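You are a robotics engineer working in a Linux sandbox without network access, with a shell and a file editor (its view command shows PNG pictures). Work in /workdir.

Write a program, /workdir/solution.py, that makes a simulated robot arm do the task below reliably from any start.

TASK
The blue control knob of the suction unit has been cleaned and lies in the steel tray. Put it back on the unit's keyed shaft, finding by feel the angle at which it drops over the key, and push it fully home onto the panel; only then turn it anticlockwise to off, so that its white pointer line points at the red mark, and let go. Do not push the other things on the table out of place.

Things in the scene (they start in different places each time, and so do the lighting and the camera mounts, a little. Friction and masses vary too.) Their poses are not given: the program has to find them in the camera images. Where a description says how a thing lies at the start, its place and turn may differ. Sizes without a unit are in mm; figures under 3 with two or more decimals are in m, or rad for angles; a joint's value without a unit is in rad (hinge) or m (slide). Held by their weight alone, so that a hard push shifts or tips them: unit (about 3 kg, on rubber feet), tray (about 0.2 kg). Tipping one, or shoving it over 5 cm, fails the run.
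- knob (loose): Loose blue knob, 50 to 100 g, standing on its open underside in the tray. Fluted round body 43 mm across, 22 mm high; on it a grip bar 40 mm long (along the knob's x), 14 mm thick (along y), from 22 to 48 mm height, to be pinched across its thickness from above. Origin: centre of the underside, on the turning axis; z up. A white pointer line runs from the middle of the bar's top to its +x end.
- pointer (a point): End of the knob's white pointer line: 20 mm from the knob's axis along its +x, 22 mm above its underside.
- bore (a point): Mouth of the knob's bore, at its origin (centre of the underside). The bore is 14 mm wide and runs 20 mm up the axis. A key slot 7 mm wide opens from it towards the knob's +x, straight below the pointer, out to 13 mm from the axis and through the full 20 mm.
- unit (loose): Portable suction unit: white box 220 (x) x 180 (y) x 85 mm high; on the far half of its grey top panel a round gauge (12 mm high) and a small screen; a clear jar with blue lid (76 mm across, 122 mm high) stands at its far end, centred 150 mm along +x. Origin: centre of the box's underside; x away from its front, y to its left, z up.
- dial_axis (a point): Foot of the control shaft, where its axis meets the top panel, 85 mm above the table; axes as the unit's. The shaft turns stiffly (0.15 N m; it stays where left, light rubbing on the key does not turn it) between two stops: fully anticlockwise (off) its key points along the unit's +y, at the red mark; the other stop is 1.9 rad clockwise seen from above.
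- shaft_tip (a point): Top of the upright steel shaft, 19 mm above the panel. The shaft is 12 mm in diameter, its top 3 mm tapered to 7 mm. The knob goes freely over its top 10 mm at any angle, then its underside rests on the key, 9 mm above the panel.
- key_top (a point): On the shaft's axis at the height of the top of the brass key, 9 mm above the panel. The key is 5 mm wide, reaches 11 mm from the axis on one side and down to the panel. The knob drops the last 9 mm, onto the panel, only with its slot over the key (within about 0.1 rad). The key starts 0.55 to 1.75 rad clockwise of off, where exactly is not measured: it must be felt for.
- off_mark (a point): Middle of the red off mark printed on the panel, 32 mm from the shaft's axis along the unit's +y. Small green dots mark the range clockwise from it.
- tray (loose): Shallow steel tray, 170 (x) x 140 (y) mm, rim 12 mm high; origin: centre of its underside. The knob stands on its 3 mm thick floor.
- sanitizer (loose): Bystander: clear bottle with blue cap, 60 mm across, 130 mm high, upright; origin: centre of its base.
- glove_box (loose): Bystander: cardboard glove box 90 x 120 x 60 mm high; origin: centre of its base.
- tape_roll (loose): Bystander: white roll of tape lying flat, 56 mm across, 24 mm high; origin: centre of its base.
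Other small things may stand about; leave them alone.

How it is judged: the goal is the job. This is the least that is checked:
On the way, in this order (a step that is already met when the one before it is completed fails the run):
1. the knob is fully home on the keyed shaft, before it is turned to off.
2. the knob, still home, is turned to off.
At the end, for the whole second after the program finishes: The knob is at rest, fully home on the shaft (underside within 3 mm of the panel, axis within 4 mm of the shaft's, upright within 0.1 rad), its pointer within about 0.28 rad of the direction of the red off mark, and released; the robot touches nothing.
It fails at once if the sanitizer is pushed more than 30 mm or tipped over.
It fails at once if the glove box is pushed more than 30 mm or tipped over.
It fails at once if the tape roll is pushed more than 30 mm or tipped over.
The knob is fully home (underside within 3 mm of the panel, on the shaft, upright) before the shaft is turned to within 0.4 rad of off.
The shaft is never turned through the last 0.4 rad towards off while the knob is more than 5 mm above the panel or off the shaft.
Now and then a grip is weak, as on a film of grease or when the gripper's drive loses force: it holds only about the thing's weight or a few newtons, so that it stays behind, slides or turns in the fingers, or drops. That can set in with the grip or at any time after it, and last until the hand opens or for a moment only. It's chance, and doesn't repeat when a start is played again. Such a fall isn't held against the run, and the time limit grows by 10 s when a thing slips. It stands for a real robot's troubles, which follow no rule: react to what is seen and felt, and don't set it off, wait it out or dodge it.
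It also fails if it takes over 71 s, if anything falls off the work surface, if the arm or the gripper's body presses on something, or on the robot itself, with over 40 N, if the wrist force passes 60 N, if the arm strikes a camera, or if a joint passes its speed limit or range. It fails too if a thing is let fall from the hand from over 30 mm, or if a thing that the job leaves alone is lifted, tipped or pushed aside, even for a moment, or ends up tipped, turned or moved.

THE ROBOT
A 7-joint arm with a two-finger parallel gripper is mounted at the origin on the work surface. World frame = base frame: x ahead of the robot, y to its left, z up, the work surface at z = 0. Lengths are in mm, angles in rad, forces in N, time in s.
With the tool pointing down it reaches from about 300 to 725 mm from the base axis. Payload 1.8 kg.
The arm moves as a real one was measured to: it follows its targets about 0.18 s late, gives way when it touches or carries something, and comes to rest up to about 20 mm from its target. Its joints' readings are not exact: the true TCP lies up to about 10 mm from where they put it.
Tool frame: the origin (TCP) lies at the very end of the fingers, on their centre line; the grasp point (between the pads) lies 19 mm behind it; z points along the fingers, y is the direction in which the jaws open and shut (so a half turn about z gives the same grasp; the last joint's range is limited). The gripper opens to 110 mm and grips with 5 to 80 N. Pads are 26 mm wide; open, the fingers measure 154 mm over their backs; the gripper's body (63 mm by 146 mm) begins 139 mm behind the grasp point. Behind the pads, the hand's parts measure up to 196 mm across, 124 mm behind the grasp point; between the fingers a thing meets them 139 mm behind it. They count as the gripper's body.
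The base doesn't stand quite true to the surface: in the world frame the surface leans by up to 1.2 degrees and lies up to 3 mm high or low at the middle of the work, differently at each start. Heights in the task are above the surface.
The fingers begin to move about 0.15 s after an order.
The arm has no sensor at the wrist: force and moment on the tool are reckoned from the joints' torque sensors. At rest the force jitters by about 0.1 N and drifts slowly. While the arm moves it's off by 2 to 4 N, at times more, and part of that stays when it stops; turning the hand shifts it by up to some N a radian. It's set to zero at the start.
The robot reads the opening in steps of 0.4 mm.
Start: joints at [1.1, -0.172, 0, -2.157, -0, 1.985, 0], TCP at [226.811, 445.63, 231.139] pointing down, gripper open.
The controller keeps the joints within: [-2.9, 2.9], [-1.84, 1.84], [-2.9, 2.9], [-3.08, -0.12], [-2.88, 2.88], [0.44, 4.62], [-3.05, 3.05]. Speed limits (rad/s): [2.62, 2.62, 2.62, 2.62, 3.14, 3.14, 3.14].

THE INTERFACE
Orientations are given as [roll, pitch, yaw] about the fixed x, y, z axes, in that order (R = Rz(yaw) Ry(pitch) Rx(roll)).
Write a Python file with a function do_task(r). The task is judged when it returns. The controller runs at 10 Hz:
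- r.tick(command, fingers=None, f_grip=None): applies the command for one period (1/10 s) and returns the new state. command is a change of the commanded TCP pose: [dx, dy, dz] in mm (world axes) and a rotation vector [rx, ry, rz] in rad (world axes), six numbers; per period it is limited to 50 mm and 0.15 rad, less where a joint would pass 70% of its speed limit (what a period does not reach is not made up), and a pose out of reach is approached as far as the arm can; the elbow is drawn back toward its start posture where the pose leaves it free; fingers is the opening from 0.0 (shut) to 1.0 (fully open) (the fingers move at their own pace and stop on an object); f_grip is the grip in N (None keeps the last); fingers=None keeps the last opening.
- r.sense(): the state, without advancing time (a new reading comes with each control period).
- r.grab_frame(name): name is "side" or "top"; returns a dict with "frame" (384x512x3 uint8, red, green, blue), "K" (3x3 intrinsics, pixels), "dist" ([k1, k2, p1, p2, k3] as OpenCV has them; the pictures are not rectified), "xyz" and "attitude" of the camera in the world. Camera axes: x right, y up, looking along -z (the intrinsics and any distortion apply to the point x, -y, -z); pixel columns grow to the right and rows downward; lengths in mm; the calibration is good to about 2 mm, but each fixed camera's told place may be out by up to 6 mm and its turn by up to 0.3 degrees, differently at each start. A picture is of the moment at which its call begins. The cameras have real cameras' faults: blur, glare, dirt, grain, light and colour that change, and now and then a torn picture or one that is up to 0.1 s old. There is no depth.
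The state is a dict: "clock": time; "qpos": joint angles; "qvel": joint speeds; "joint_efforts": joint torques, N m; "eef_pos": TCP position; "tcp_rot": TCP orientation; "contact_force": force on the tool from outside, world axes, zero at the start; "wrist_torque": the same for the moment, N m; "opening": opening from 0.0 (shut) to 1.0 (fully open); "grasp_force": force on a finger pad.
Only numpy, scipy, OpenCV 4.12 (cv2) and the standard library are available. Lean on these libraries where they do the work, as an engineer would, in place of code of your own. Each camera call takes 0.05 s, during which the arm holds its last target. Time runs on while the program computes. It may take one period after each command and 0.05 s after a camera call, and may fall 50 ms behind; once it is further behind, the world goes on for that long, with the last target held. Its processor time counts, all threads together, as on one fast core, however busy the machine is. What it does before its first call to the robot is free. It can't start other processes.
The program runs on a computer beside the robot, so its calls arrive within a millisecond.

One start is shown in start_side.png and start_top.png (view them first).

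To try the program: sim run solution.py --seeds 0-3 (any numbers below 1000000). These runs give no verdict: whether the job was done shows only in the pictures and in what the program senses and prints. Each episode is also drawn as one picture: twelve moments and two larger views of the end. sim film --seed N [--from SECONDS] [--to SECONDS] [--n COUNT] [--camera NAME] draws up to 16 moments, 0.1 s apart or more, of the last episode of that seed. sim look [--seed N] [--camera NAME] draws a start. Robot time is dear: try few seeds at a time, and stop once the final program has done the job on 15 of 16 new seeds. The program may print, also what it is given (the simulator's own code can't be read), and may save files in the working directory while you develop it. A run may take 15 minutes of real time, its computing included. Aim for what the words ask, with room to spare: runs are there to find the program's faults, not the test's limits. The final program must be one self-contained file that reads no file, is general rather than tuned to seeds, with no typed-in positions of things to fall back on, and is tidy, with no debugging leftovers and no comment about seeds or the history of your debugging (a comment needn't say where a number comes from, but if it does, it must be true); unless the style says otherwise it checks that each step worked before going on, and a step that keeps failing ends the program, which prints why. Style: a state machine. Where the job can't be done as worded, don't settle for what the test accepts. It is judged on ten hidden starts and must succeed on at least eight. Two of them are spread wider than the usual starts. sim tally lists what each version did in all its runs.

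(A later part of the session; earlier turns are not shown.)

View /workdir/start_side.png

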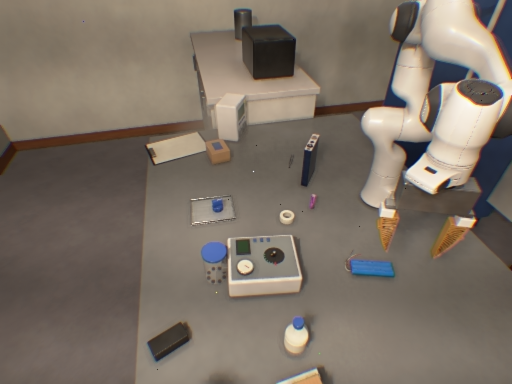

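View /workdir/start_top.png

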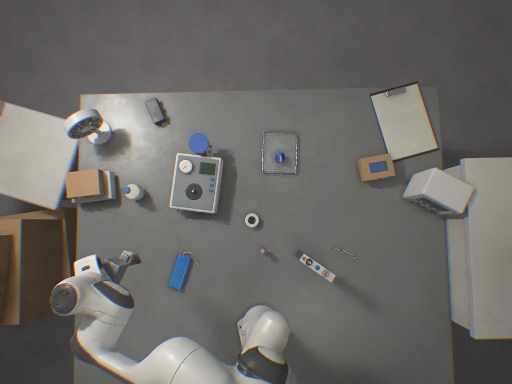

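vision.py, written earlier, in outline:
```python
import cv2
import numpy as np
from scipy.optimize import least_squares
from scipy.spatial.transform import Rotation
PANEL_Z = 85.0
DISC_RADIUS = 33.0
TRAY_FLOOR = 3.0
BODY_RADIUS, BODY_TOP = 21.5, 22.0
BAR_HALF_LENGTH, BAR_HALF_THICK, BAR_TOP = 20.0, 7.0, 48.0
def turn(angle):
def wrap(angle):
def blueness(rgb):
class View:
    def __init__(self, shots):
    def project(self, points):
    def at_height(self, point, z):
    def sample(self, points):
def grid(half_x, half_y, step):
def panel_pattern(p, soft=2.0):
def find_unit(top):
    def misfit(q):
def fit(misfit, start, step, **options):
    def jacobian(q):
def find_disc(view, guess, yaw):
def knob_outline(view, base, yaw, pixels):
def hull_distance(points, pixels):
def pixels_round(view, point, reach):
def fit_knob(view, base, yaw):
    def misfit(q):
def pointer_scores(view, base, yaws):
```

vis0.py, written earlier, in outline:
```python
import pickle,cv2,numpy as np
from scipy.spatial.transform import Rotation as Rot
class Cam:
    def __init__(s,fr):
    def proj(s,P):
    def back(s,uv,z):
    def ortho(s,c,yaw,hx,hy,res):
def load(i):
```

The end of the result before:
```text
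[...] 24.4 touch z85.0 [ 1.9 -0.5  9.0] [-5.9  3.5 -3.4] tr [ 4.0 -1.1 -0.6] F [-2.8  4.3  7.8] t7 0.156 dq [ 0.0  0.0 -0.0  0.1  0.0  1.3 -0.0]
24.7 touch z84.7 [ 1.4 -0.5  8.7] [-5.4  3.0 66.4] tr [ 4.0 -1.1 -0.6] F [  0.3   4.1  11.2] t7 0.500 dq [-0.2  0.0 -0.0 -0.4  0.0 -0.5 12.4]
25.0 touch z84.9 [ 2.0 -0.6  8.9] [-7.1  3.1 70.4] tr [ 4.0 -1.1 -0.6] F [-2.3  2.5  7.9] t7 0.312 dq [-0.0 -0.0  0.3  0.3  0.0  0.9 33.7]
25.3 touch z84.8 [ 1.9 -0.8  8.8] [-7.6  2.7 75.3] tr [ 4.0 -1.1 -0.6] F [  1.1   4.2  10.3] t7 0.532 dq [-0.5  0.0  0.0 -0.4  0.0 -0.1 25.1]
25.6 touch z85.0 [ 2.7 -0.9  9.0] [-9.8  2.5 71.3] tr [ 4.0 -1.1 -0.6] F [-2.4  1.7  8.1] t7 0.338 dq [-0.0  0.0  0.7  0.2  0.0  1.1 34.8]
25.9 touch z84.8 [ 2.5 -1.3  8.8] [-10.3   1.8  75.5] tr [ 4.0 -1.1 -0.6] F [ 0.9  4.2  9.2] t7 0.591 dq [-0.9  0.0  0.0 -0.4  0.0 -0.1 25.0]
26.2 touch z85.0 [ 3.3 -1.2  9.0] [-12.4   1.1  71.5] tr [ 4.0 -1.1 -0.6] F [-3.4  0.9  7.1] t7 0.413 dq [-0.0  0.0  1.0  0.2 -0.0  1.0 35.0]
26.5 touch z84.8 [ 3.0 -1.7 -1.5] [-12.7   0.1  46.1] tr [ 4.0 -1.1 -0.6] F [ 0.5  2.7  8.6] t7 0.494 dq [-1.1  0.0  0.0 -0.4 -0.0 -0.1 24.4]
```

```bash
cd /workdir; cat > tf.py <<'E'
from vision import *
from vis0 import save
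import pickle,sys
np.set_printoptions(precision=2,suppress=True,linewidth=160)
def orangeness(rgb): return (rgb[...,0]-rgb[...,2])/(rgb.mean(-1)+40)
def outline(v,tip,R,gap,px,t0,sl,w0,w1):
    return np.minimum(*[hull_distance(v.project(tip+np.array([[x*w,s*(gap/2+y*(t0+sl*h)),-h] for h,w in ((0,w0),(95,w1)) for x in(-1,1) for y in (0,1)])@R.T),px) for s in(-1,1)])
items=[]
for f in ['data/e1_500.pkl','data/e1_692.pkl']:
    L,P,k=pickle.load(open(f,'rb')); bg=View(P[1][2])
    for tag,n,sh,s in P[2:]:
        if n!='side': continue
        v=View(sh); px=pixels_round(v,s['eef_pos']+[0,0,22],50)
        px=px[px[:,1]>v.project(s['eef_pos']+[0,0,60])[1]]
        items.append((v,s,px,orangeness(v.image[px[:,1],px[:,0]]),orangeness(bg.image[px[:,1],px[:,0]])))
def mis(q):
    out=[]
    for i,(v,s,px,o,b) in enumerate(items):
        R=Rotation.from_euler('xyz',s['tcp_rot']).as_matrix()
        c=.5-.5*np.tanh(outline(v,s['eef_pos']+v.axes[:,:2]@q[4+2*i:6+2*i],R,s['opening']*110,px,q[0],q[1]/50,q[2],q[3]))
        Aa=np.c_[c,1-c]; y=o-b*(1-c); out.append(y-Aa@np.linalg.lstsq(Aa,y)[0])
    return np.concatenate(out)
q=fit(mis,np.r_[3,19,13,13,[10,10]*len(items)],.5).x; print(q)
ims=[]
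for i,(v,s,px,o,b) in enumerate(items):
    u,w=v.project(s['eef_pos']).round().astype(int)
    im=cv2.resize(v.image[w-25:w+15,u-17:u+23],None,fx=12,fy=12,interpolation=cv2.INTER_NEAREST)
    U,W=np.meshgrid((np.arange(480)+.5)/12-.5+u-17,(np.arange(480)+.5)/12-.5+w-25)
    R=Rotation.from_euler('xyz',s['tcp_rot']).as_matrix()
    d=outline(v,s['eef_pos']+v.axes[:,:2]@q[4+2*i:6+2*i],R,s['opening']*110,np.c_[U.ravel(),W.ravel()],q[0],q[1]/50,q[2],q[3]).reshape(480,480)
    im[abs(d)<.05]=(0,255,0); ims.append(im)
save('z.png',ims,3)
E
python3 tf.py
```

View /workdir/z.png

```text
[ 3.23 21.18 11.17 14.82  5.47 -5.61  6.84  5.81  7.72  4.38  9.77  6.91  4.69  1.97  4.57 -0.05]
```

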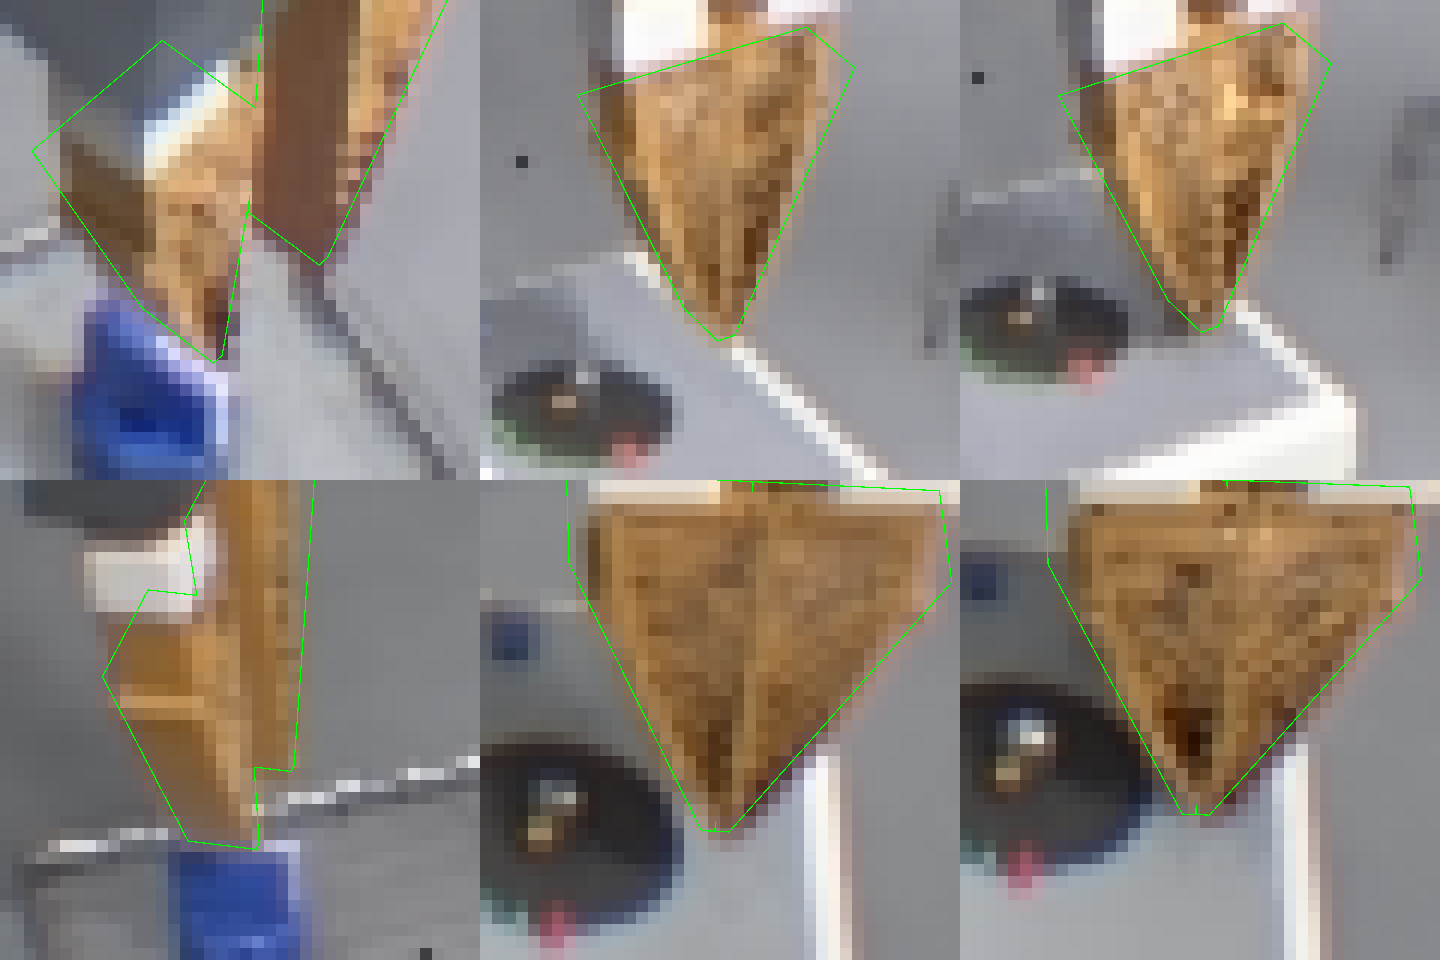

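```bash
cd /workdir; cat > ca.py <<'E'
from vision import *
import pickle
np.set_printoptions(precision=4,suppress=True,linewidth=160)
for i in range(0,16,2):
  s,fr=pickle.load(open(f'data/s{i}.pkl','rb')); out=[]
  for n in ['top','side']:
    v=View(fr[n]); im=cv2.GaussianBlur(v.image,(0,0),1.5); G=im[...,1]
    gy,gx=np.gradient(G); Y,X=np.mgrid[:384,:512]; X=X-255.5;Y=Y-191.5
    rad=X*gx+Y*gy; m=(np.hypot(gx,gy)>4)&(np.ptp(cv2.GaussianBlur(im,(0,0),3),axis=2)<25)&(np.hypot(X,Y)<200)
    hp=lambda a:(a-cv2.GaussianBlur(a,(0,0),3))[m]
    for c in (0,2):
        A=np.c_[hp(rad),hp(gx),hp(gy),hp(G)]; y=hp(im[...,c]-G)
        out.append(least_squares(lambda q:A@q-y,np.zeros(4),lambda q:A,loss='cauchy').x[:3])
  print(i,*out)
E
python3 ca.py
```

```text
0 [-0.0049  0.01    0.0091] [ 0.0054 -0.0026 -0.0177] [-0.0049  0.0187 -0.0299] [ 0.0056 -0.0138  0.0249]
2 [-0.0049  0.0198  0.0115] [ 0.0053 -0.0024 -0.0028] [-0.0049  0.0085 -0.0081] [0.0053 0.0012 0.0024]
4 [-0.0049  0.0173  0.0023] [ 0.0054  0.0024 -0.002 ] [-0.0051 -0.0192  0.0079] [ 0.0049 -0.0098 -0.0131]
6 [-0.0049  0.0053  0.0076] [ 0.0054  0.0093 -0.023 ] [-0.0051  0.0126 -0.0184] [ 0.0054 -0.0019  0.021 ]
8 [-0.005   0.0129  0.0131] [ 0.0059  0.0023 -0.0556] [-0.005   0.0121 -0.0231] [0.0056 0.005  0.023 ]
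10 [-0.005   0.0033  0.0087] [ 0.0056 -0.0014 -0.0056] [-0.0051  0.0168 -0.0216] [ 0.0056 -0.003   0.0339]
12 [-0.0047  0.0036 -0.0197] [ 0.0056 -0.007  -0.0087] [-0.0049  0.009  -0.0222] [0.0054 0.0233 0.0086]
14 [-0.0046  0.0071 -0.0192] [ 0.0057  0.0041 -0.0238] [-0.0047 -0.0067 -0.0482] [ 0.0056  0.0107 -0.0014]
```

```bash
cd /workdir; cat > solution.py <<'E'
"""Put the suction unit's knob back on its keyed shaft and turn it to off.

The top camera finds the unit and the knob. Cameras and joint readings are each out by more
than the bore forgives, so the fine work is relative: the side camera compares the fingers with
the knob, and later the knob with the dial, while touch supplies the height that one view lacks.

SURVEY -> REACH -> GRIP -> CARRY -> GAUGE -> MOUNT -> FIND_KEY -> PUSH_HOME -> TURN_OFF -> VERIFY

Lengths are in mm, angles in rad, forces in N.
"""
from collections import Counter, deque
from enum import Enum, auto

import cv2
import numpy as np
from scipy.optimize import least_squares
from scipy.spatial.transform import Rotation

cv2.setNumThreads(1)

# The knob.
BODY_RADIUS, BODY_TOP = 21.5, 22.0
BAR_HALF_LENGTH, BAR_HALF_THICK, BAR_TOP = 20.0, 7.0, 48.0
TRAY_FLOOR = 3.0

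# The unit; places on its panel are given from the dial's axis, in the unit's axes.
PANEL_Z, KEY_TOP, SHAFT_TOP = 85.0, 9.0, 19.0
DISC_RADIUS = 32.5
PANEL_CENTRE = np.array([35.0, 0.0, 0.0])
FREE_SPOT = np.array([-45.0, 0.0, 0.0])
KEY_RANGE = (0.55, 1.75)

# The robot.
PERIOD = 0.1
TIME_LIMIT = 71.0
FULL_OPENING = 110.0
STRADDLE_OPENING = 34.0
GRIP_FORCE = 50.0
WRIST_RANGE = 2.95
TRAVEL_Z, CARRY_Z = 200.0, 165.0
TOOL_LENGTH = 348.3
LINKS = [(0, 333, 0), (0, 0, -np.pi / 2), (0, 316, np.pi / 2), (82.5, 0, np.pi / 2),
         (-82.5, 384, -np.pi / 2), (0, 0, np.pi / 2), (88, 0, np.pi / 2)]
DITHER = np.array([6, 11, 6, 11, 15, 31, 15]) * 1e-3

# The lenses draw the red picture a little larger and the blue one a little smaller.
COLOUR_SCALES = (1.005, 1.0, 0.9946)

UP = np.array([0.0, 0.0, 1.0])


class Setback(Exception):
    """A step did not work; the message says why."""


def turn(angle):
    return Rotation.from_rotvec(angle * UP).as_matrix()


def wrap(angle):
    return (angle + np.pi) % (2 * np.pi) - np.pi


def at_z(point, z):
    return np.array([point[0], point[1], z])


def grid(half_x, half_y, step):
    x, y = np.meshgrid(np.arange(-half_x, half_x + 0.01, step), np.arange(-half_y, half_y + 0.01, step))
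    return np.stack([x, y, np.zeros_like(x)], -1)


def inside(distance, blur=1.0):
    return 0.5 - 0.5 * np.tanh(distance / blur)


def fit(misfit, start, step):
    """Least squares with difference steps wide enough to span the pixel grid."""
    def jacobian(q):
        return np.stack([misfit(q + d) - misfit(q - d) for d in np.eye(len(q)) * step], 1) / (2 * step)
    return least_squares(misfit, start, jacobian, max_nfev=10, xtol=1e-2, ftol=1e-4)


def unexplained(values, *terms):
    design = np.stack(terms, 1)
    return values - design @ np.linalg.lstsq(design, values, rcond=None)[0]


# ---------------------------------------------------------------- seeing

class View:
    """Several pictures from one camera, merged into one with less grain."""

    def __init__(self, shots):
        shot = shots[0]
        self.K, self.dist = np.array(shot["K"], float), np.array(shot["dist"], float)
        self.origin = np.array(shot["xyz"], float)
        self.axes = Rotation.from_euler("xyz", shot["attitude"]).as_matrix() * [1, -1, -1]
        frames = np.array([s["frame"] for s in shots])
        merged = (frames.sum(0, dtype=np.float32) - frames.max(0) - frames.min(0)) / (len(frames) - 2)
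        height, width = merged.shape[:2]
        middle = ((width - 1) / 2, (height - 1) / 2)
        self.image = cv2.merge([
            cv2.warpAffine(channel, cv2.getRotationMatrix2D(middle, 0, 1 / scale), (width, height),
                           flags=cv2.INTER_CUBIC, borderMode=cv2.BORDER_REPLICATE)
            for channel, scale in zip(cv2.split(merged), COLOUR_SCALES)])

    def project(self, points):
        c = (points - self.origin) @ self.axes
        x, y = c[..., 0] / c[..., 2], c[..., 1] / c[..., 2]
        k1, k2, p1, p2, k3 = self.dist
        r2 = x * x + y * y
        gain = 1 + r2 * (k1 + r2 * (k2 + r2 * k3))
        u = x * gain + 2 * p1 * x * y + p2 * (r2 + 2 * x * x)
        v = y * gain + 2 * p2 * x * y + p1 * (r2 + 2 * y * y)
        return np.stack([self.K[0, 0] * u + self.K[0, 2], self.K[1, 1] * v + self.K[1, 2]], -1)

    def ray(self, point):
        return (point - self.origin) / np.linalg.norm(point - self.origin)

    def slide(self, point, z):
        """The point at height z that looks the same as the given one."""
        ray = self.ray(point)
        return point + ray * (z - point[2]) / ray[2]

    def sample(self, points):
        return cv2.remap(self.image, self.project(points).astype(np.float32), None, cv2.INTER_CUBIC,
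                         borderMode=cv2.BORDER_REPLICATE)

    def pixels_round(self, point, reach):
        half = int(reach * self.K[0, 0] / np.linalg.norm(point - self.origin)) + 2
        u, v = np.meshgrid(*[np.arange(-half, half + 1) + int(round(c)) for c in self.project(point)])
        keep = (u >= 0) & (u < self.image.shape[1]) & (v >= 0) & (v < self.image.shape[0])
        return np.c_[u[keep], v[keep]]

    def colours(self, pixels):
        return self.image[pixels[:, 1], pixels[:, 0]]

    def outline(self, solids, pixels):
        """Signed distance of pixels from the outline of some convex solids, negative inside."""
        distances = []
        for corners in solids:
            points = self.project(corners)
            hull = points[cv2.convexHull(points.astype(np.float32), returnPoints=False).ravel()]
            edge = np.roll(hull, -1, 0) - hull
            normal = np.c_[edge[:, 1], -edge[:, 0]] / np.linalg.norm(edge, axis=1)[:, None]
            distances.append((pixels @ normal.T - (hull * normal).sum(1)).max(1))
        return np.min(distances, 0)


def blueness(rgb):
    return (rgb[..., 2] - (rgb[..., 0] + rgb[..., 1]) / 2) / (rgb.mean(-1) + 40)


def orangeness(rgb):
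    return (rgb[..., 0] - rgb[..., 2]) / (rgb.mean(-1) + 40)


def knob_solids(yaw):
    around = np.linspace(0, 2 * np.pi, 24, endpoint=False)
    body = [[BODY_RADIUS * np.cos(a), BODY_RADIUS * np.sin(a), z] for a in around for z in (0, BODY_TOP)]
    bar = [[x * BAR_HALF_LENGTH, y * BAR_HALF_THICK, z]
           for x in (-1, 1) for y in (-1, 1) for z in (BODY_TOP, BAR_TOP)]
    return [np.array(body), np.array(bar) @ turn(yaw).T]


def finger_solids(yaw, opening):
    """The two orange wedges, from the TCP."""
    sections = ((0, 11.5, 3.0), (95, 14.5, 43.0))  # height, half width, thickness
    return [np.array([[x * half, side * (opening / 2 + y * thick), z]
                      for z, half, thick in sections for x in (-1, 1) for y in (0, 1)]) @ turn(yaw).T
            for side in (-1, 1)]


def panel_pattern(points, blur):
    """Brightness of the unit's top (rim, panel, dial disc, gauge, screen) and where it applies."""
    x, y = points[..., 0], points[..., 1]

    def box(centre, half_x, half_y):
        return np.maximum(abs(x - centre[0]) - half_x, abs(y - centre[1]) - half_y)

    shade = (1.0 - 0.5 * inside(box(PANEL_CENTRE, 102, 82), blur)
             - 0.35 * inside(np.hypot(x, y) - DISC_RADIUS, blur)
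             + 0.5 * inside(np.hypot(x - 93, y - 42) - 25, blur)
             - 0.3 * inside(box((95, -40), 23, 30), blur))
    return shade.astype(np.float32), (box(PANEL_CENTRE, 108, 88) < 0).astype(np.float32)


def best_match(score, area, patch):
    _, peak, _, (column, row) = cv2.minMaxLoc(np.nan_to_num(score, posinf=0, neginf=0))
    return peak, area[row + len(patch) // 2, column + len(patch) // 2].copy()


def table_area(z, step):
    """Everything the arm can reach in front of it, with a margin."""
    return grid(420, 660, step) + [540, 0, z]


def find_unit(top):
    """The foot of the shaft and the unit's yaw."""
    area = table_area(PANEL_Z, 3.0)
    grey = cv2.GaussianBlur(top.sample(area).mean(-1), (0, 0), 0.8)[::2, ::2]
    patch = grid(174, 174, 6.0)
    matches = []
    for yaw in np.arange(-1.2, 1.21, 0.08):
        shade, mask = panel_pattern(patch @ turn(yaw), 4.0)
        score = cv2.matchTemplate(grey, shade, cv2.TM_CCOEFF_NORMED, mask=mask)
        matches.append((*best_match(score, area[::2, ::2], patch), yaw))
    peak, dial, yaw = max(matches, key=lambda match: match[0])
    if peak < 0.5:
        raise Setback("the suction unit is not to be seen")

    local = grid(108, 88, 3.0) + PANEL_CENTRE
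    shade = panel_pattern(local, 3.0)[0].ravel()
    x, y = local[..., 0].ravel(), local[..., 1].ravel()

    def misfit(q):
        seen = top.sample(local @ turn(yaw + q[2] / 100).T + dial + at_z(q, 0)).mean(-1).ravel()
        return unexplained(seen / seen.std(), shade, shade * x, shade * y, x, y, np.ones_like(x))

    q = fit(misfit, np.zeros(3), 0.7).x
    return dial + at_z(q, 0), yaw + q[2] / 100


def find_disc(view, guess, unit_yaw):
    """The middle of the dark disc round the shaft, where this view puts it on the panel."""
    area, patch = grid(76, 76, 2.0) + guess, grid(46, 46, 2.0)
    shape = inside(DISC_RADIUS - np.linalg.norm(patch, axis=-1), 3.0).astype(np.float32)
    peak, centre = best_match(cv2.matchTemplate(view.sample(area).mean(-1), shape, cv2.TM_CCOEFF_NORMED),
                              area, patch)
    if peak < 0.6:
        raise Setback("the dial is not to be seen")

    # The red mark and, behind the shaft, its bright tip spoil the disc's edge.
    angles = np.linspace(0, 2 * np.pi, 90, endpoint=False)
    away = view.ray(centre)
    angles = angles[(abs(wrap(angles - unit_yaw - np.pi / 2)) > 0.25)
                    & (abs(wrap(angles - np.arctan2(away[1], away[0]))) > 0.3)]
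    spokes = np.c_[np.cos(angles), np.sin(angles), np.zeros_like(angles)]
    design = spokes + UP
    radii = DISC_RADIUS + np.arange(-8, 8.01, 0.5)
    for _ in range(3):
        profiles = view.sample(centre + spokes[:, None] * radii[:, None]).mean(-1)
        rise = np.maximum(np.gradient(profiles, axis=1), 0) ** 2 + 1e-6
        edge = rise @ radii / rise.sum(1)
        circle = least_squares(lambda q: design @ q - edge, DISC_RADIUS * UP, lambda q: design,
                               loss="soft_l1", f_scale=0.5)
        centre += at_z(circle.x, 0)
    return centre


def find_blue_round(top):
    """A point in the most knob-like blue patch on the table."""
    area, patch = table_area(PANEL_Z, 3.0), grid(39, 39, 3.0)
    blue = blueness(top.sample(area))
    shape = inside(np.linalg.norm(patch, axis=-1) - BODY_RADIUS, 4.0).astype(np.float32)
    score = cv2.matchTemplate(blue, shape, cv2.TM_CCOEFF_NORMED)
    score[cv2.matchTemplate(blue, shape, cv2.TM_CCOEFF) < 0.1 * shape.var() * shape.size] = 0
    peak, point = best_match(score, area, patch)
    if peak < 0.78:
        raise Setback("the knob is not to be seen")
    return point


def fit_knob(view, base, yaw, fingers=None):
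    """The middle of the knob's underside, on the level of the guess, and how well its outline fits.

    fingers are the solids, from the underside, of any fingers that hide part of the knob.
    """
    solids = knob_solids(yaw)
    for _ in range(2):
        pixels = view.pixels_round(base + BODY_TOP * UP, 40)
        if fingers:
            pixels = pixels[view.outline([f + base for f in fingers], pixels) > 1.0]
        blue = blueness(view.colours(pixels))
        low, high = np.percentile(blue, [40, 96])
        seen = np.clip((blue - low) / (0.8 * (high - low)), 0, 1)

        def misfit(q):
            return inside(view.outline([s + base + at_z(q, 0) for s in solids], pixels)) - seen

        solution = fit(misfit, np.zeros(2), 0.5)
        base = base + at_z(solution.x, 0)
    return base, 1 - solution.fun.var() / seen.var()


def find_pointer(top, base):
    """The direction of the white line on the bar, and how much it stands out."""
    yaws = np.arange(-np.pi, np.pi, 0.03)
    lines = np.array([[x, y, BAR_TOP] for y in (0, -5, 5) for x in np.arange(3.0, 17.1, 2.0)])
    points = np.einsum("aij,pj->api", Rotation.from_rotvec(np.outer(yaws, UP)).as_matrix(), lines) + base
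    grey = top.sample(points).mean(-1).reshape(len(yaws), 3, -1)
    ridge = (grey[:, 0] - grey[:, 1:].max(1)).mean(1)
    return yaws[ridge.argmax()], ridge.max()


def find_fingers(view, backdrop, tcp, yaw, opening):
    """How far, across the line of sight, the fingers are seen from where the arm reports them."""
    solids = finger_solids(yaw, opening)
    sight = view.ray(tcp)
    right = np.cross(sight, UP) / np.linalg.norm(sight[:2])
    across = np.array([right, np.cross(right, sight)])
    pixels = view.pixels_round(tcp + 20 * UP, 50)
    pixels = pixels[pixels[:, 1] > view.project(tcp + 55 * UP)[1]]
    seen, behind = orangeness(view.colours(pixels)), orangeness(backdrop.colours(pixels))

    def misfit(q):
        cover = inside(view.outline([s + tcp + q @ across for s in solids], pixels))
        return unexplained(seen - behind * (1 - cover), cover, 1 - cover)

    start = min(grid(16, 16, 8.0).reshape(-1, 3)[:, :2], key=lambda q: misfit(q).var())
    solution = fit(misfit, start, 0.5)
    return solution.x @ across, 1 - solution.fun.var() / (seen - behind).var()


# ---------------------------------------------------------------- moving

def jacobian_at(joints):
    frame, origins, axes = np.eye(4), [], []
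    for (a, d, twist), angle in zip(LINKS, joints):
        ct, st, c, s = np.cos(twist), np.sin(twist), np.cos(angle), np.sin(angle)
        frame = frame @ [[c, -s, 0, a], [s * ct, c * ct, -st, -d * st], [s * st, c * st, ct, d * ct], [0, 0, 0, 1]]
        origins.append(frame[:3, 3])
        axes.append(frame[:3, 2])
    tcp = origins[-1] + TOOL_LENGTH * axes[-1]
    return np.hstack([np.cross(axes, tcp - np.array(origins)), axes]).T


def pointing_down(yaw):
    return Rotation.from_euler("xyz", [np.pi, 0, yaw])


class Arm:
    """Holds the tool upright at a goal position and yaw.

    The joints stick within several mm of their targets. In slow work each joint's target is
    therefore rocked by about its dead band, which frees it, and a PI loop takes out the sag.
    Axes left out of that loop are springs of about 0.75 N/mm, which is how the arm presses.
    """

    FREE = np.ones(6)
    FEELING = np.array([1, 1, 0, 1, 1, 1])
    YIELDING = np.zeros(6)

    def __init__(self, robot):
        self.robot = robot
        state = robot.sense()
        self.states = deque([state] * 4, maxlen=4)
        self.goal, self.goal_yaw = np.array(state["eef_pos"]), state["tcp_rot"][2]
        self.sent = self.goal.copy(), Rotation.from_euler("xyz", state["tcp_rot"])
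        self.goals = deque([(self.goal, self.goal_yaw)] * 3, maxlen=3)
        self.trim, self.error, self.phase = np.zeros(6), np.zeros(6), 1
        self.holding = False

    def _steady(self, key):
        """A reading averaged over one cycle of the dither."""
        return (np.asarray(self.states[-1][key]) + self.states[-2][key]) / 2

    @property
    def position(self):
        return self._steady("eef_pos")

    @property
    def support(self):
        return self._steady("contact_force")[2]

    @property
    def twist(self):
        return self._steady("wrist_torque")[2]

    @property
    def yaw(self):
        return self.goal_yaw + wrap(self.states[-1]["tcp_rot"][2] - self.goal_yaw)

    @property
    def opening(self):
        return self.states[-1]["opening"] * FULL_OPENING

    @property
    def sinking(self):
        return self.states[-3]["eef_pos"][2] - self.states[-1]["eef_pos"][2] > 0.6

    @property
    def clock(self):
        return self.states[-1]["clock"]

    def step(self, goal=None, yaw=None, servo=FREE, dither=True, opening=None):
        """One control period; servo weighs the feedback on each of the six axes."""
        if goal is not None:
            self.goal = np.array(goal, float)
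        if yaw is not None:
            self.goal_yaw = yaw
        due, due_yaw = self.goals[0]
        self.goals.append((self.goal, self.goal_yaw))
        attitude = Rotation.from_euler("xyz", [self.states[-1]["tcp_rot"], self.states[-2]["tcp_rot"]]).mean()
        self.error = np.r_[due - self.position, (pointing_down(due_yaw) * attitude.inv()).as_rotvec()]
        error = servo * np.clip(self.error, [-8] * 3 + [-0.03] * 3, [8] * 3 + [0.03] * 3)
        self.trim = np.clip(self.trim + 0.17 * error, [-25] * 3 + [-0.08] * 3, [25] * 3 + [0.08] * 3)
        offset = self.trim + 0.6 * error
        if dither:
            self.phase = -self.phase
            offset = offset + jacobian_at(self.states[-1]["qpos"]) @ DITHER * self.phase
        position = self.goal + offset[:3]
        attitude = Rotation.from_rotvec(offset[3:]) * pointing_down(self.goal_yaw)
        command = np.r_[position - self.sent[0], (attitude * self.sent[1].inv()).as_rotvec()]
        self.sent = position, attitude
        fingers = None if opening is None else opening / FULL_OPENING
        self.states.append(self.robot.tick(command, fingers=fingers, f_grip=GRIP_FORCE))
        if self.holding and self.opening < BAR_HALF_THICK:
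            self.holding = False
            raise Setback("the knob has slipped out of the fingers")

    def move(self, goal, yaw=None, speed=300.0, servo=YIELDING, dither=False, opening=None):
        """A straight move that speeds up and slows down gently."""
        start, start_yaw = self.goal, self.goal_yaw
        yaw = start_yaw if yaw is None else yaw
        seconds = max(np.linalg.norm(goal - start) / speed, abs(yaw - start_yaw) / 1.25)
        cruise = int(np.ceil(seconds / PERIOD)) or 1
        pace = np.convolve(np.ones(cruise), np.ones(min(cruise, 4)))
        for part in np.cumsum(pace) / pace.sum():
            self.step(start + part * (goal - start), start_yaw + part * (yaw - start_yaw), servo, dither, opening)

    def settle(self, tolerance=0.8):
        for count in range(20):
            self.step()
            if count >= 3 and abs(self.error[:3]).max() < tolerance and abs(self.error[3:]).max() < 0.015:
                break

    def place(self, goal, yaw=None, tolerance=0.8):
        """A short, exact move."""
        self.move(goal, yaw, speed=80.0, dither=True)
        self.settle(tolerance)

    def touch_down(self, lowest, speed=22.0):
        """Sink until something holds the tool up, and return that height."""
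        unloaded = self.support
        while self.goal[2] > lowest - 12:
            self.step(self.goal - speed * PERIOD * UP, servo=self.FEELING)
            load = self.support - unloaded
            if not self.sinking and (load > 2.5 and self.position[2] - self.goal[2] > 6 or load > 8):
                height = self.states[-1]["eef_pos"][2]
                self.step(at_z(self.goal, height - 3), servo=self.YIELDING)
                return height
        raise Setback("there was nothing to touch where it should have been")

    def set_fingers(self, opening, servo=FREE):
        """Order an opening and wait until the fingers have stopped."""
        for count in range(15):
            self.step(servo=servo, opening=opening)
            if count >= 3 and abs(self.states[-1]["opening"] - self.states[-2]["opening"]) * FULL_OPENING < 0.3:
                break

    def look(self, camera, count=5):
        self.step(servo=self.YIELDING, dither=False)
        shots = [self.robot.grab_frame(camera) for _ in range(count)]
        self.states.extend([self.robot.sense()] * 2)
        return View(shots)


# ---------------------------------------------------------------- the job

class State(Enum):
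    SURVEY = auto()
    REACH = auto()
    GRIP = auto()
    CARRY = auto()
    GAUGE = auto()
    MOUNT = auto()
    FIND_KEY = auto()
    PUSH_HOME = auto()
    TURN_OFF = auto()
    VERIFY = auto()
    WITHDRAW = auto()
    DONE = auto()


class Job:
    """One method for each state; each returns the next state or raises a Setback."""

    MAX_SETBACKS = 3

    def __init__(self, robot):
        self.arm = Arm(robot)
        self.lookout = self.arm.goal.copy(), self.arm.goal_yaw
        self.backdrop = None               # the side view without the arm in it
        self.dial = self.unit_yaw = None   # as the top camera sees them
        self.side_dial = None              # as the side camera sees it
        self.knob = self.knob_yaw = None   # as the top camera sees them
        self.side_knob = None              # as the side camera sees it
        self.side_error = np.zeros(3)      # side camera's coordinates less the arm's
        self.home = None                   # the TCP with the knob fully home

    def run(self):
        state, setbacks = State.SURVEY, Counter()
        while state is not State.DONE:
            print(f"{self.arm.clock:5.1f} s  {state.name}")
            try:
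                state = getattr(self, state.name.lower())()
            except Setback as why:
                print(f"{self.arm.clock:5.1f} s  {state.name} failed: {why}")
                setbacks[state] += 1
                if setbacks[state] >= self.MAX_SETBACKS:
                    print(f"Giving up: {state.name} keeps failing ({why}).")
                    self.let_go()
                    return
                state = State.WITHDRAW
        print("The knob is home and turned to off.")

    @property
    def off_yaw(self):
        return self.unit_yaw + np.pi / 2

    @property
    def height(self):
        """Of the held knob's underside above the panel."""
        return self.arm.position[2] - self.home[2]

    def press(self, depth, yaw=None):
        """One period of pressing down on the shaft while giving way to it sideways."""
        arm = self.arm
        goal = arm.goal + 0.15 * (arm.position - arm.goal)
        arm.step(at_z(goal, self.home[2] - depth), yaw, arm.YIELDING)

    def let_go(self):
        """Open the hand, with the knob set down if it is held, and rise clear."""
        arm = self.arm
        if arm.holding:
            arm.holding = False
            if arm.position[2] - arm.goal[2] < 2:
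                arm.touch_down(BODY_TOP - 15, speed=35.0)
        arm.move(at_z(arm.goal, arm.position[2] + 1), dither=True)
        arm.set_fingers(STRADDLE_OPENING + 6, arm.YIELDING)
        arm.move(at_z(arm.goal, max(arm.goal[2], TRAVEL_Z)), speed=200.0)

    def see_knob(self, top):
        """Where the knob stands and which way it points."""
        spot = find_blue_round(top)
        on_panel = (top.slide(spot, PANEL_Z + BODY_TOP) - self.dial) @ turn(self.unit_yaw) - PANEL_CENTRE
        level = PANEL_Z if (abs(on_panel[:2]) < [110, 90]).all() else TRAY_FLOOR
        base = at_z(top.slide(spot, level + BODY_TOP), level)
        for _ in range(2):
            base, quality = fit_knob(top, base, find_pointer(top, base)[0])
        yaw, contrast = find_pointer(top, base)
        print(f"         knob {base.round(1)} yaw {yaw:.2f} fit {quality:.2f} pointer {contrast:.0f}")
        if quality < 0.75 or contrast < 12:
            raise Setback("the knob is not seen standing upright")
        return base, yaw

    def survey(self):
        top, self.backdrop = self.arm.look("top", 6), self.arm.look("side", 6)
        if self.side_dial is None:
            dial, self.unit_yaw = find_unit(top)
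            self.dial = find_disc(top, dial, self.unit_yaw)
            self.side_dial = find_disc(self.backdrop, self.dial, self.unit_yaw)
            print(f"         dial {self.dial.round(1)} side {self.side_dial.round(1)} off {self.off_yaw:.3f}")
        self.knob, self.knob_yaw = self.see_knob(top)
        guess = self.knob + self.side_dial - self.dial
        self.side_knob, quality = fit_knob(self.backdrop, guess, self.knob_yaw)
        print(f"         side knob {self.side_knob.round(1)} fit {quality:.2f}")
        if quality < 0.6:
            self.side_knob = guess
        return State.REACH

    def reach(self):
        """Hover over the knob and see how far the fingers are from where the arm has them."""
        arm = self.arm
        bearing = np.arctan2(self.knob[1], self.knob[0])
        yaw = bearing + np.clip(wrap(self.knob_yaw - bearing), -WRIST_RANGE, WRIST_RANGE)
        arm.move(at_z(self.knob, TRAVEL_Z), yaw, speed=350.0, opening=STRADDLE_OPENING)
        arm.move(self.knob + 100 * UP, speed=200.0)
        arm.settle(3.0)
        view = arm.look("side", 4)
        self.side_error, quality = find_fingers(view, self.backdrop, arm.position, arm.yaw, arm.opening)
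        print(f"         side error {self.side_error.round(1)} fit {quality:.2f}")
        if quality < 0.5:
            raise Setback("the fingers are not to be seen")
        return State.GRIP

    def grip(self):
        """Rest the fingertips on the knob's body, either side of the bar, and pinch the bar."""
        arm = self.arm
        body = self.side_knob + BODY_TOP * UP - self.side_error
        body = self.backdrop.slide(body, self.knob[2] + BODY_TOP)
        for _ in range(2):
            arm.place(body + 38 * UP, tolerance=2.0)
            touched = arm.touch_down(body[2] - 15, speed=28.0)
            on_bar = touched > body[2] + 16
            print(f"         touched {touched:.1f}, expected {body[2]:.1f}")
            body = self.backdrop.slide(body, touched - on_bar * (BAR_TOP - BODY_TOP))
            if not on_bar:
                break
        else:
            raise Setback("the fingers keep landing on the bar")
        arm.place(body + 1.5 * UP)
        arm.set_fingers(0)
        print(f"         opening {arm.opening:.1f}")
        if abs(arm.opening - 2 * BAR_HALF_THICK) > 4:
            raise Setback(f"the fingers closed to {arm.opening:.0f} mm, which is not the bar")
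        arm.holding = True
        return State.CARRY

    def carry(self):
        arm = self.arm
        spot = self.backdrop.slide(self.side_dial - self.side_error, PANEL_Z) + turn(self.unit_yaw) @ FREE_SPOT
        arm.move(at_z(arm.goal, CARRY_Z), speed=180.0)
        arm.move(at_z(spot, CARRY_Z), self.off_yaw - KEY_RANGE[0] + 0.2, speed=250.0)
        arm.place(spot + (BODY_TOP + 24) * UP, tolerance=2.5)
        return State.GAUGE

    def gauge(self):
        """Stand the knob on the panel beside the dial, and see in that plane how far it has to go."""
        arm = self.arm
        level = arm.touch_down(PANEL_Z + BODY_TOP - 15)
        view = arm.look("side", 6)
        guess = self.side_dial + turn(self.unit_yaw) @ FREE_SPOT
        fingers = [f + BODY_TOP * UP for f in finger_solids(arm.yaw, arm.opening)]
        base, quality = fit_knob(view, guess, arm.yaw, fingers)
        self.home = at_z(arm.position + self.side_dial - base, level)
        print(f"         base {base.round(1)} fit {quality:.2f} home {self.home.round(1)}")
        if quality < 0.6:
            raise Setback("the knob is not seen standing on the panel")
        return State.MOUNT

    def mount(self):
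        """Lower the bore over the shaft; if the knob lands on the tip, circle outwards until it drops."""
        arm = self.arm
        above = self.home + (SHAFT_TOP + 7) * UP
        arm.move(at_z(arm.goal, above[2] + 2), speed=100.0, dither=True)
        arm.place(above, tolerance=0.7)
        while arm.goal[2] > self.home[2] + KEY_TOP + 2:
            arm.step(arm.goal - 1.8 * UP, servo=arm.FEELING if self.height > SHAFT_TOP + 1 else arm.YIELDING)
        for _ in range(3):
            arm.step(servo=arm.YIELDING)
        print(f"         height {self.height:.1f}")
        angle = 0.0
        while self.height > SHAFT_TOP - 4:
            radius = 2.0 + 0.6 * angle
            if radius > 12:
                raise Setback("the bore does not find the shaft")
            arm.step(self.home + turn(angle) @ [0, radius, SHAFT_TOP - 6], servo=arm.YIELDING)
            angle += 1.6 / radius
        return State.FIND_KEY

    def find_key(self):
        """Rub the knob clockwise over the key, away from off, until its slot drops over it."""
        arm = self.arm
        for _ in range(4):
            self.press(0)
        first, last = self.off_yaw - KEY_RANGE[0] + 0.2, self.off_yaw - KEY_RANGE[1] - 0.25
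        print(f"         height {self.height:.1f} xy {(arm.position - self.home).round(1)}")
        for yaw in np.arange(first, last, -0.035):
            if self.height < KEY_TOP - 3:
                return State.PUSH_HOME
            self.press(0, yaw)
        raise Setback("the knob does not drop over the key")

    def push_home(self):
        arm = self.arm
        slot = arm.yaw
        print(f"         key {self.off_yaw - slot:.2f}")
        for count in range(25):
            self.press(14, slot + 0.04 * np.sin(count * np.pi / 3))
            if count >= 4 and self.height < 2 and not arm.sinking:
                print(f"         height {self.height:.1f} xy {(arm.position - self.home).round(1)}")
                return State.TURN_OFF
        raise Setback(f"the knob sticks {self.height:.0f} mm above the panel")

    def turn_off(self):
        arm = self.arm
        for yaw in np.arange(arm.goal_yaw, self.off_yaw + 0.13, 0.05):
            self.press(6, yaw)
        for _ in range(5):
            self.press(6, self.off_yaw + 0.13)
        print(f"         short of off by {self.off_yaw - arm.yaw:.2f}")
        for _ in range(4):
            self.press(3, self.off_yaw)
        return State.VERIFY

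    def verify(self):
        self.withdraw()
        base, yaw = self.see_knob(self.arm.look("top", 6))
        print(f"         pointer error {wrap(yaw - self.off_yaw):.2f} at {(base - self.dial).round(1)}")
        if np.linalg.norm(base - self.dial) > 6 or abs(wrap(yaw - self.off_yaw)) > 0.22:
            raise Setback("the pointer is not at the red mark")
        return State.DONE

    def withdraw(self):
        """Take the arm out of the cameras' way."""
        self.let_go()
        self.arm.move(*self.lookout, speed=400.0)
        return State.SURVEY


def do_task(r):
    Job(r).run()
E
cat > rec.py <<'E'

_real_do_task = do_task
def do_task(r):
    import pickle
    LOG=[];PICS=[];box={}
    class P:
        def sense(s): return r.sense()
        def grab_frame(s,n):
            f=r.grab_frame(n); st=r.sense()
            if PICS and PICS[-1][1]==n and PICS[-1][4]==len(LOG): PICS[-1][2].append(f); PICS[-1][3]=st
            else: PICS.append([box.get('tag'),n,[f],st,len(LOG)])
            return f
        def tick(s,c,**k):
            st=r.tick(c,**k); a=box['job'].arm
            LOG.append(dict(st,cmd=a.goal.copy(),cyaw=a.goal_yaw,tag=box.get('tag'),trim=a.trim.copy())); return st
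    job=box['job']=Job(P())
    for st in State:
        n=st.name.lower()
        if hasattr(job,n):
            def w(f=getattr(job,n),n=n):
                box['tag']=n; return f()
            setattr(job,n,w)
    try: job.run()
    finally:
        name='data/r_%d.pkl'%int(abs(PICS[0][2][0]['xyz'][0])*1000)
        pickle.dump((LOG,PICS,{k:v for k,v in vars(job).items() if isinstance(v,(np.ndarray,float))}),open(name,'wb')); print(name)
E
cat > go.sh <<'E'
#!/bin/bash
cd /workdir; cat solution.py rec.py > dev.py; sim run dev.py --seeds $1 > last.txt; cat last.txt >> all.txt
grep -E "^seed.*ran|^seed.*(fail|stop|error)|data/r_" last.txt | awk '/^seed/{s=$2} /data\/r_/{sub(":","",s); print s,$1}' | while read s f; do mv $f data/run$s.pkl; done
grep -v -E "data/r_|drawn|printed:" last.txt
E
chmod +x go.sh; ./go.sh 0-3
```

```text
seed 0: ran (32.04 s, 0.54 s of it while the program computed)
  peaks (forces smoothed over 0.04 s; joint_speed as a share of its limit): {'wrist_N': 8.83, 'joint_speed': 0.51}
      0.0 s  SURVEY
             dial [497.2 244.   85. ] side [490.3 242.9  85. ] off 1.289
             knob [ 692.2 -121.6    3. ] yaw 2.92 fit 0.92 pointer 73
             side knob [ 686.1 -118.     3. ] fit 0.94
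      0.8 s  REACH
             side error [-8.3  4.3 -5. ] fit 0.96
      5.8 s  GRIP
             touched 30.8, expected 25.0
             opening 11.9
     11.8 s  CARRY
     16.2 s  GAUGE
             base [447.  247.7  85. ] fit 0.78 home [499.9 244.1 112. ]
     18.1 s  MOUNT
             height 16.2
     23.1 s  FIND_KEY
             height 10.2 xy [-1.  -2.1 10.2]
     24.6 s  PUSH_HOME
             key 0.61
             height 1.1 xy [ 0.3 -1.6  1.1]
     25.1 s  TURN_OFF
             short of off by -0.11
     27.6 s  VERIFY
             knob [496.4 243.7  85. ] yaw 1.30 fit 0.92 pointer 54
             pointer error 0.01 at [-0.8 -0.3  0. ]
    The knob is home and turned to off.
seed 1: ran (35.13 s, 0.63 s of it while the program computed)
  peaks (forces smoothed over 0.04 s; joint_speed as a share of its limit): {'wrist_N': 9.46, 'joint_speed': 0.53}
      0.0 s  SURVEY
             dial [ 460.5 -169.7   85. ] side [ 465.6 -175.6   85. ] off 1.838
             knob [499.9 344.9   3. ] yaw 2.05 fit 0.89 pointer 64
             side knob [506.4 334.2   3. ] fit 0.86
      0.8 s  REACH
             side error [-6.8  0.1  2.2] fit 0.94
      4.8 s  GRIP
             touched 28.5, expected 25.0
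             opening 11.9
      9.5 s  CARRY
     14.3 s  GAUGE
             base [ 430.4 -174.1   85. ] fit 0.95 home [ 470.2 -186.8  107.9]
     16.3 s  MOUNT
             height 16.4
     21.5 s  FIND_KEY
             height 10.4 xy [ 0.1  0.5 10.4]
     25.3 s  PUSH_HOME
             key 1.43
             height 0.2 xy [3.2 0.3 0.2]
     25.8 s  TURN_OFF
             short of off by -0.10
     29.9 s  VERIFY
             knob [ 461.1 -170.8   85. ] yaw 1.84 fit 0.90 pointer 81
             pointer error 0.00 at [ 0.5 -1.   0. ]
    The knob is home and turned to off.
seed 2: ran (35.77 s, 0.57 s of it while the program computed)
  peaks (forces smoothed over 0.04 s; joint_speed as a share of its limit): {'wrist_N': 8.79, 'joint_speed': 0.32}
      0.0 s  SURVEY
             dial [643.2 224.6  85. ] side [644.3 231.6  85. ] off 1.329
             knob [519.2 -77.6   3. ] yaw -0.98 fit 0.95 pointer 75
             side knob [522.7 -66.9   3. ] fit 0.95
      0.8 s  REACH
             side error [ 2.   6.  -7.7] fit 0.93
      5.6 s  GRIP
             touched 26.2, expected 25.0
             opening 11.9
     11.3 s  CARRY
     16.3 s  GAUGE
             base [603.7 240.1  85. ] fit 0.90 home [641.6 222.  109.6]
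     18.4 s  MOUNT
             height 15.1
     23.3 s  FIND_KEY
             height 10.2 xy [ 0.7 -1.1 10.2]
     26.7 s  PUSH_HOME
             key 1.27
             height 1.3 xy [ 0.9 -0.8  1.3]
     27.2 s  TURN_OFF
             short of off by -0.11
     31.0 s  VERIFY
             knob [644.3 223.6  85. ] yaw 1.51 fit 0.90 pointer 74
             pointer error 0.18 at [ 1.  -1.1  0. ]
    The knob is home and turned to off.
seed 3: ran (33.46 s, 0.46 s of it while the program computed)
  peaks (forces smoothed over 0.04 s; joint_speed as a share of its limit): {'wrist_N': 8.98, 'joint_speed': 0.36}
      0.0 s  SURVEY
             dial [ 576.2 -103.3   85. ] side [575.7 -95.   85. ] off 1.612
             knob [619.9 127.2   3. ] yaw 1.00 fit 0.92 pointer 65
             side knob [617.7 129.4   3. ] fit 0.89
      0.8 s  REACH
             side error [-5.9  4.  -3.4] fit 0.91
      5.2 s  GRIP
             touched 28.4, expected 25.0
             opening 11.9
     10.0 s  CARRY
     13.6 s  GAUGE
             base [538.  -86.8  85. ] fit 0.97 home [ 578.  -113.2  104.1]
     15.7 s  MOUNT
             height 16.7
     21.1 s  FIND_KEY
             height 11.0 xy [ 1.4 -0.2 11. ]
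     24.1 s  PUSH_HOME
             key 1.14
             height 1.6 xy [-1.3  4.9  1.6]
     24.6 s  TURN_OFF
             short of off by -0.10
     28.2 s  VERIFY
             knob [ 578.3 -102.6   85. ] yaw 1.81 fit 0.94 pointer 70
             pointer error 0.20 at [2.1 0.7 0. ]
    The knob is home and turned to off.
4 run
```

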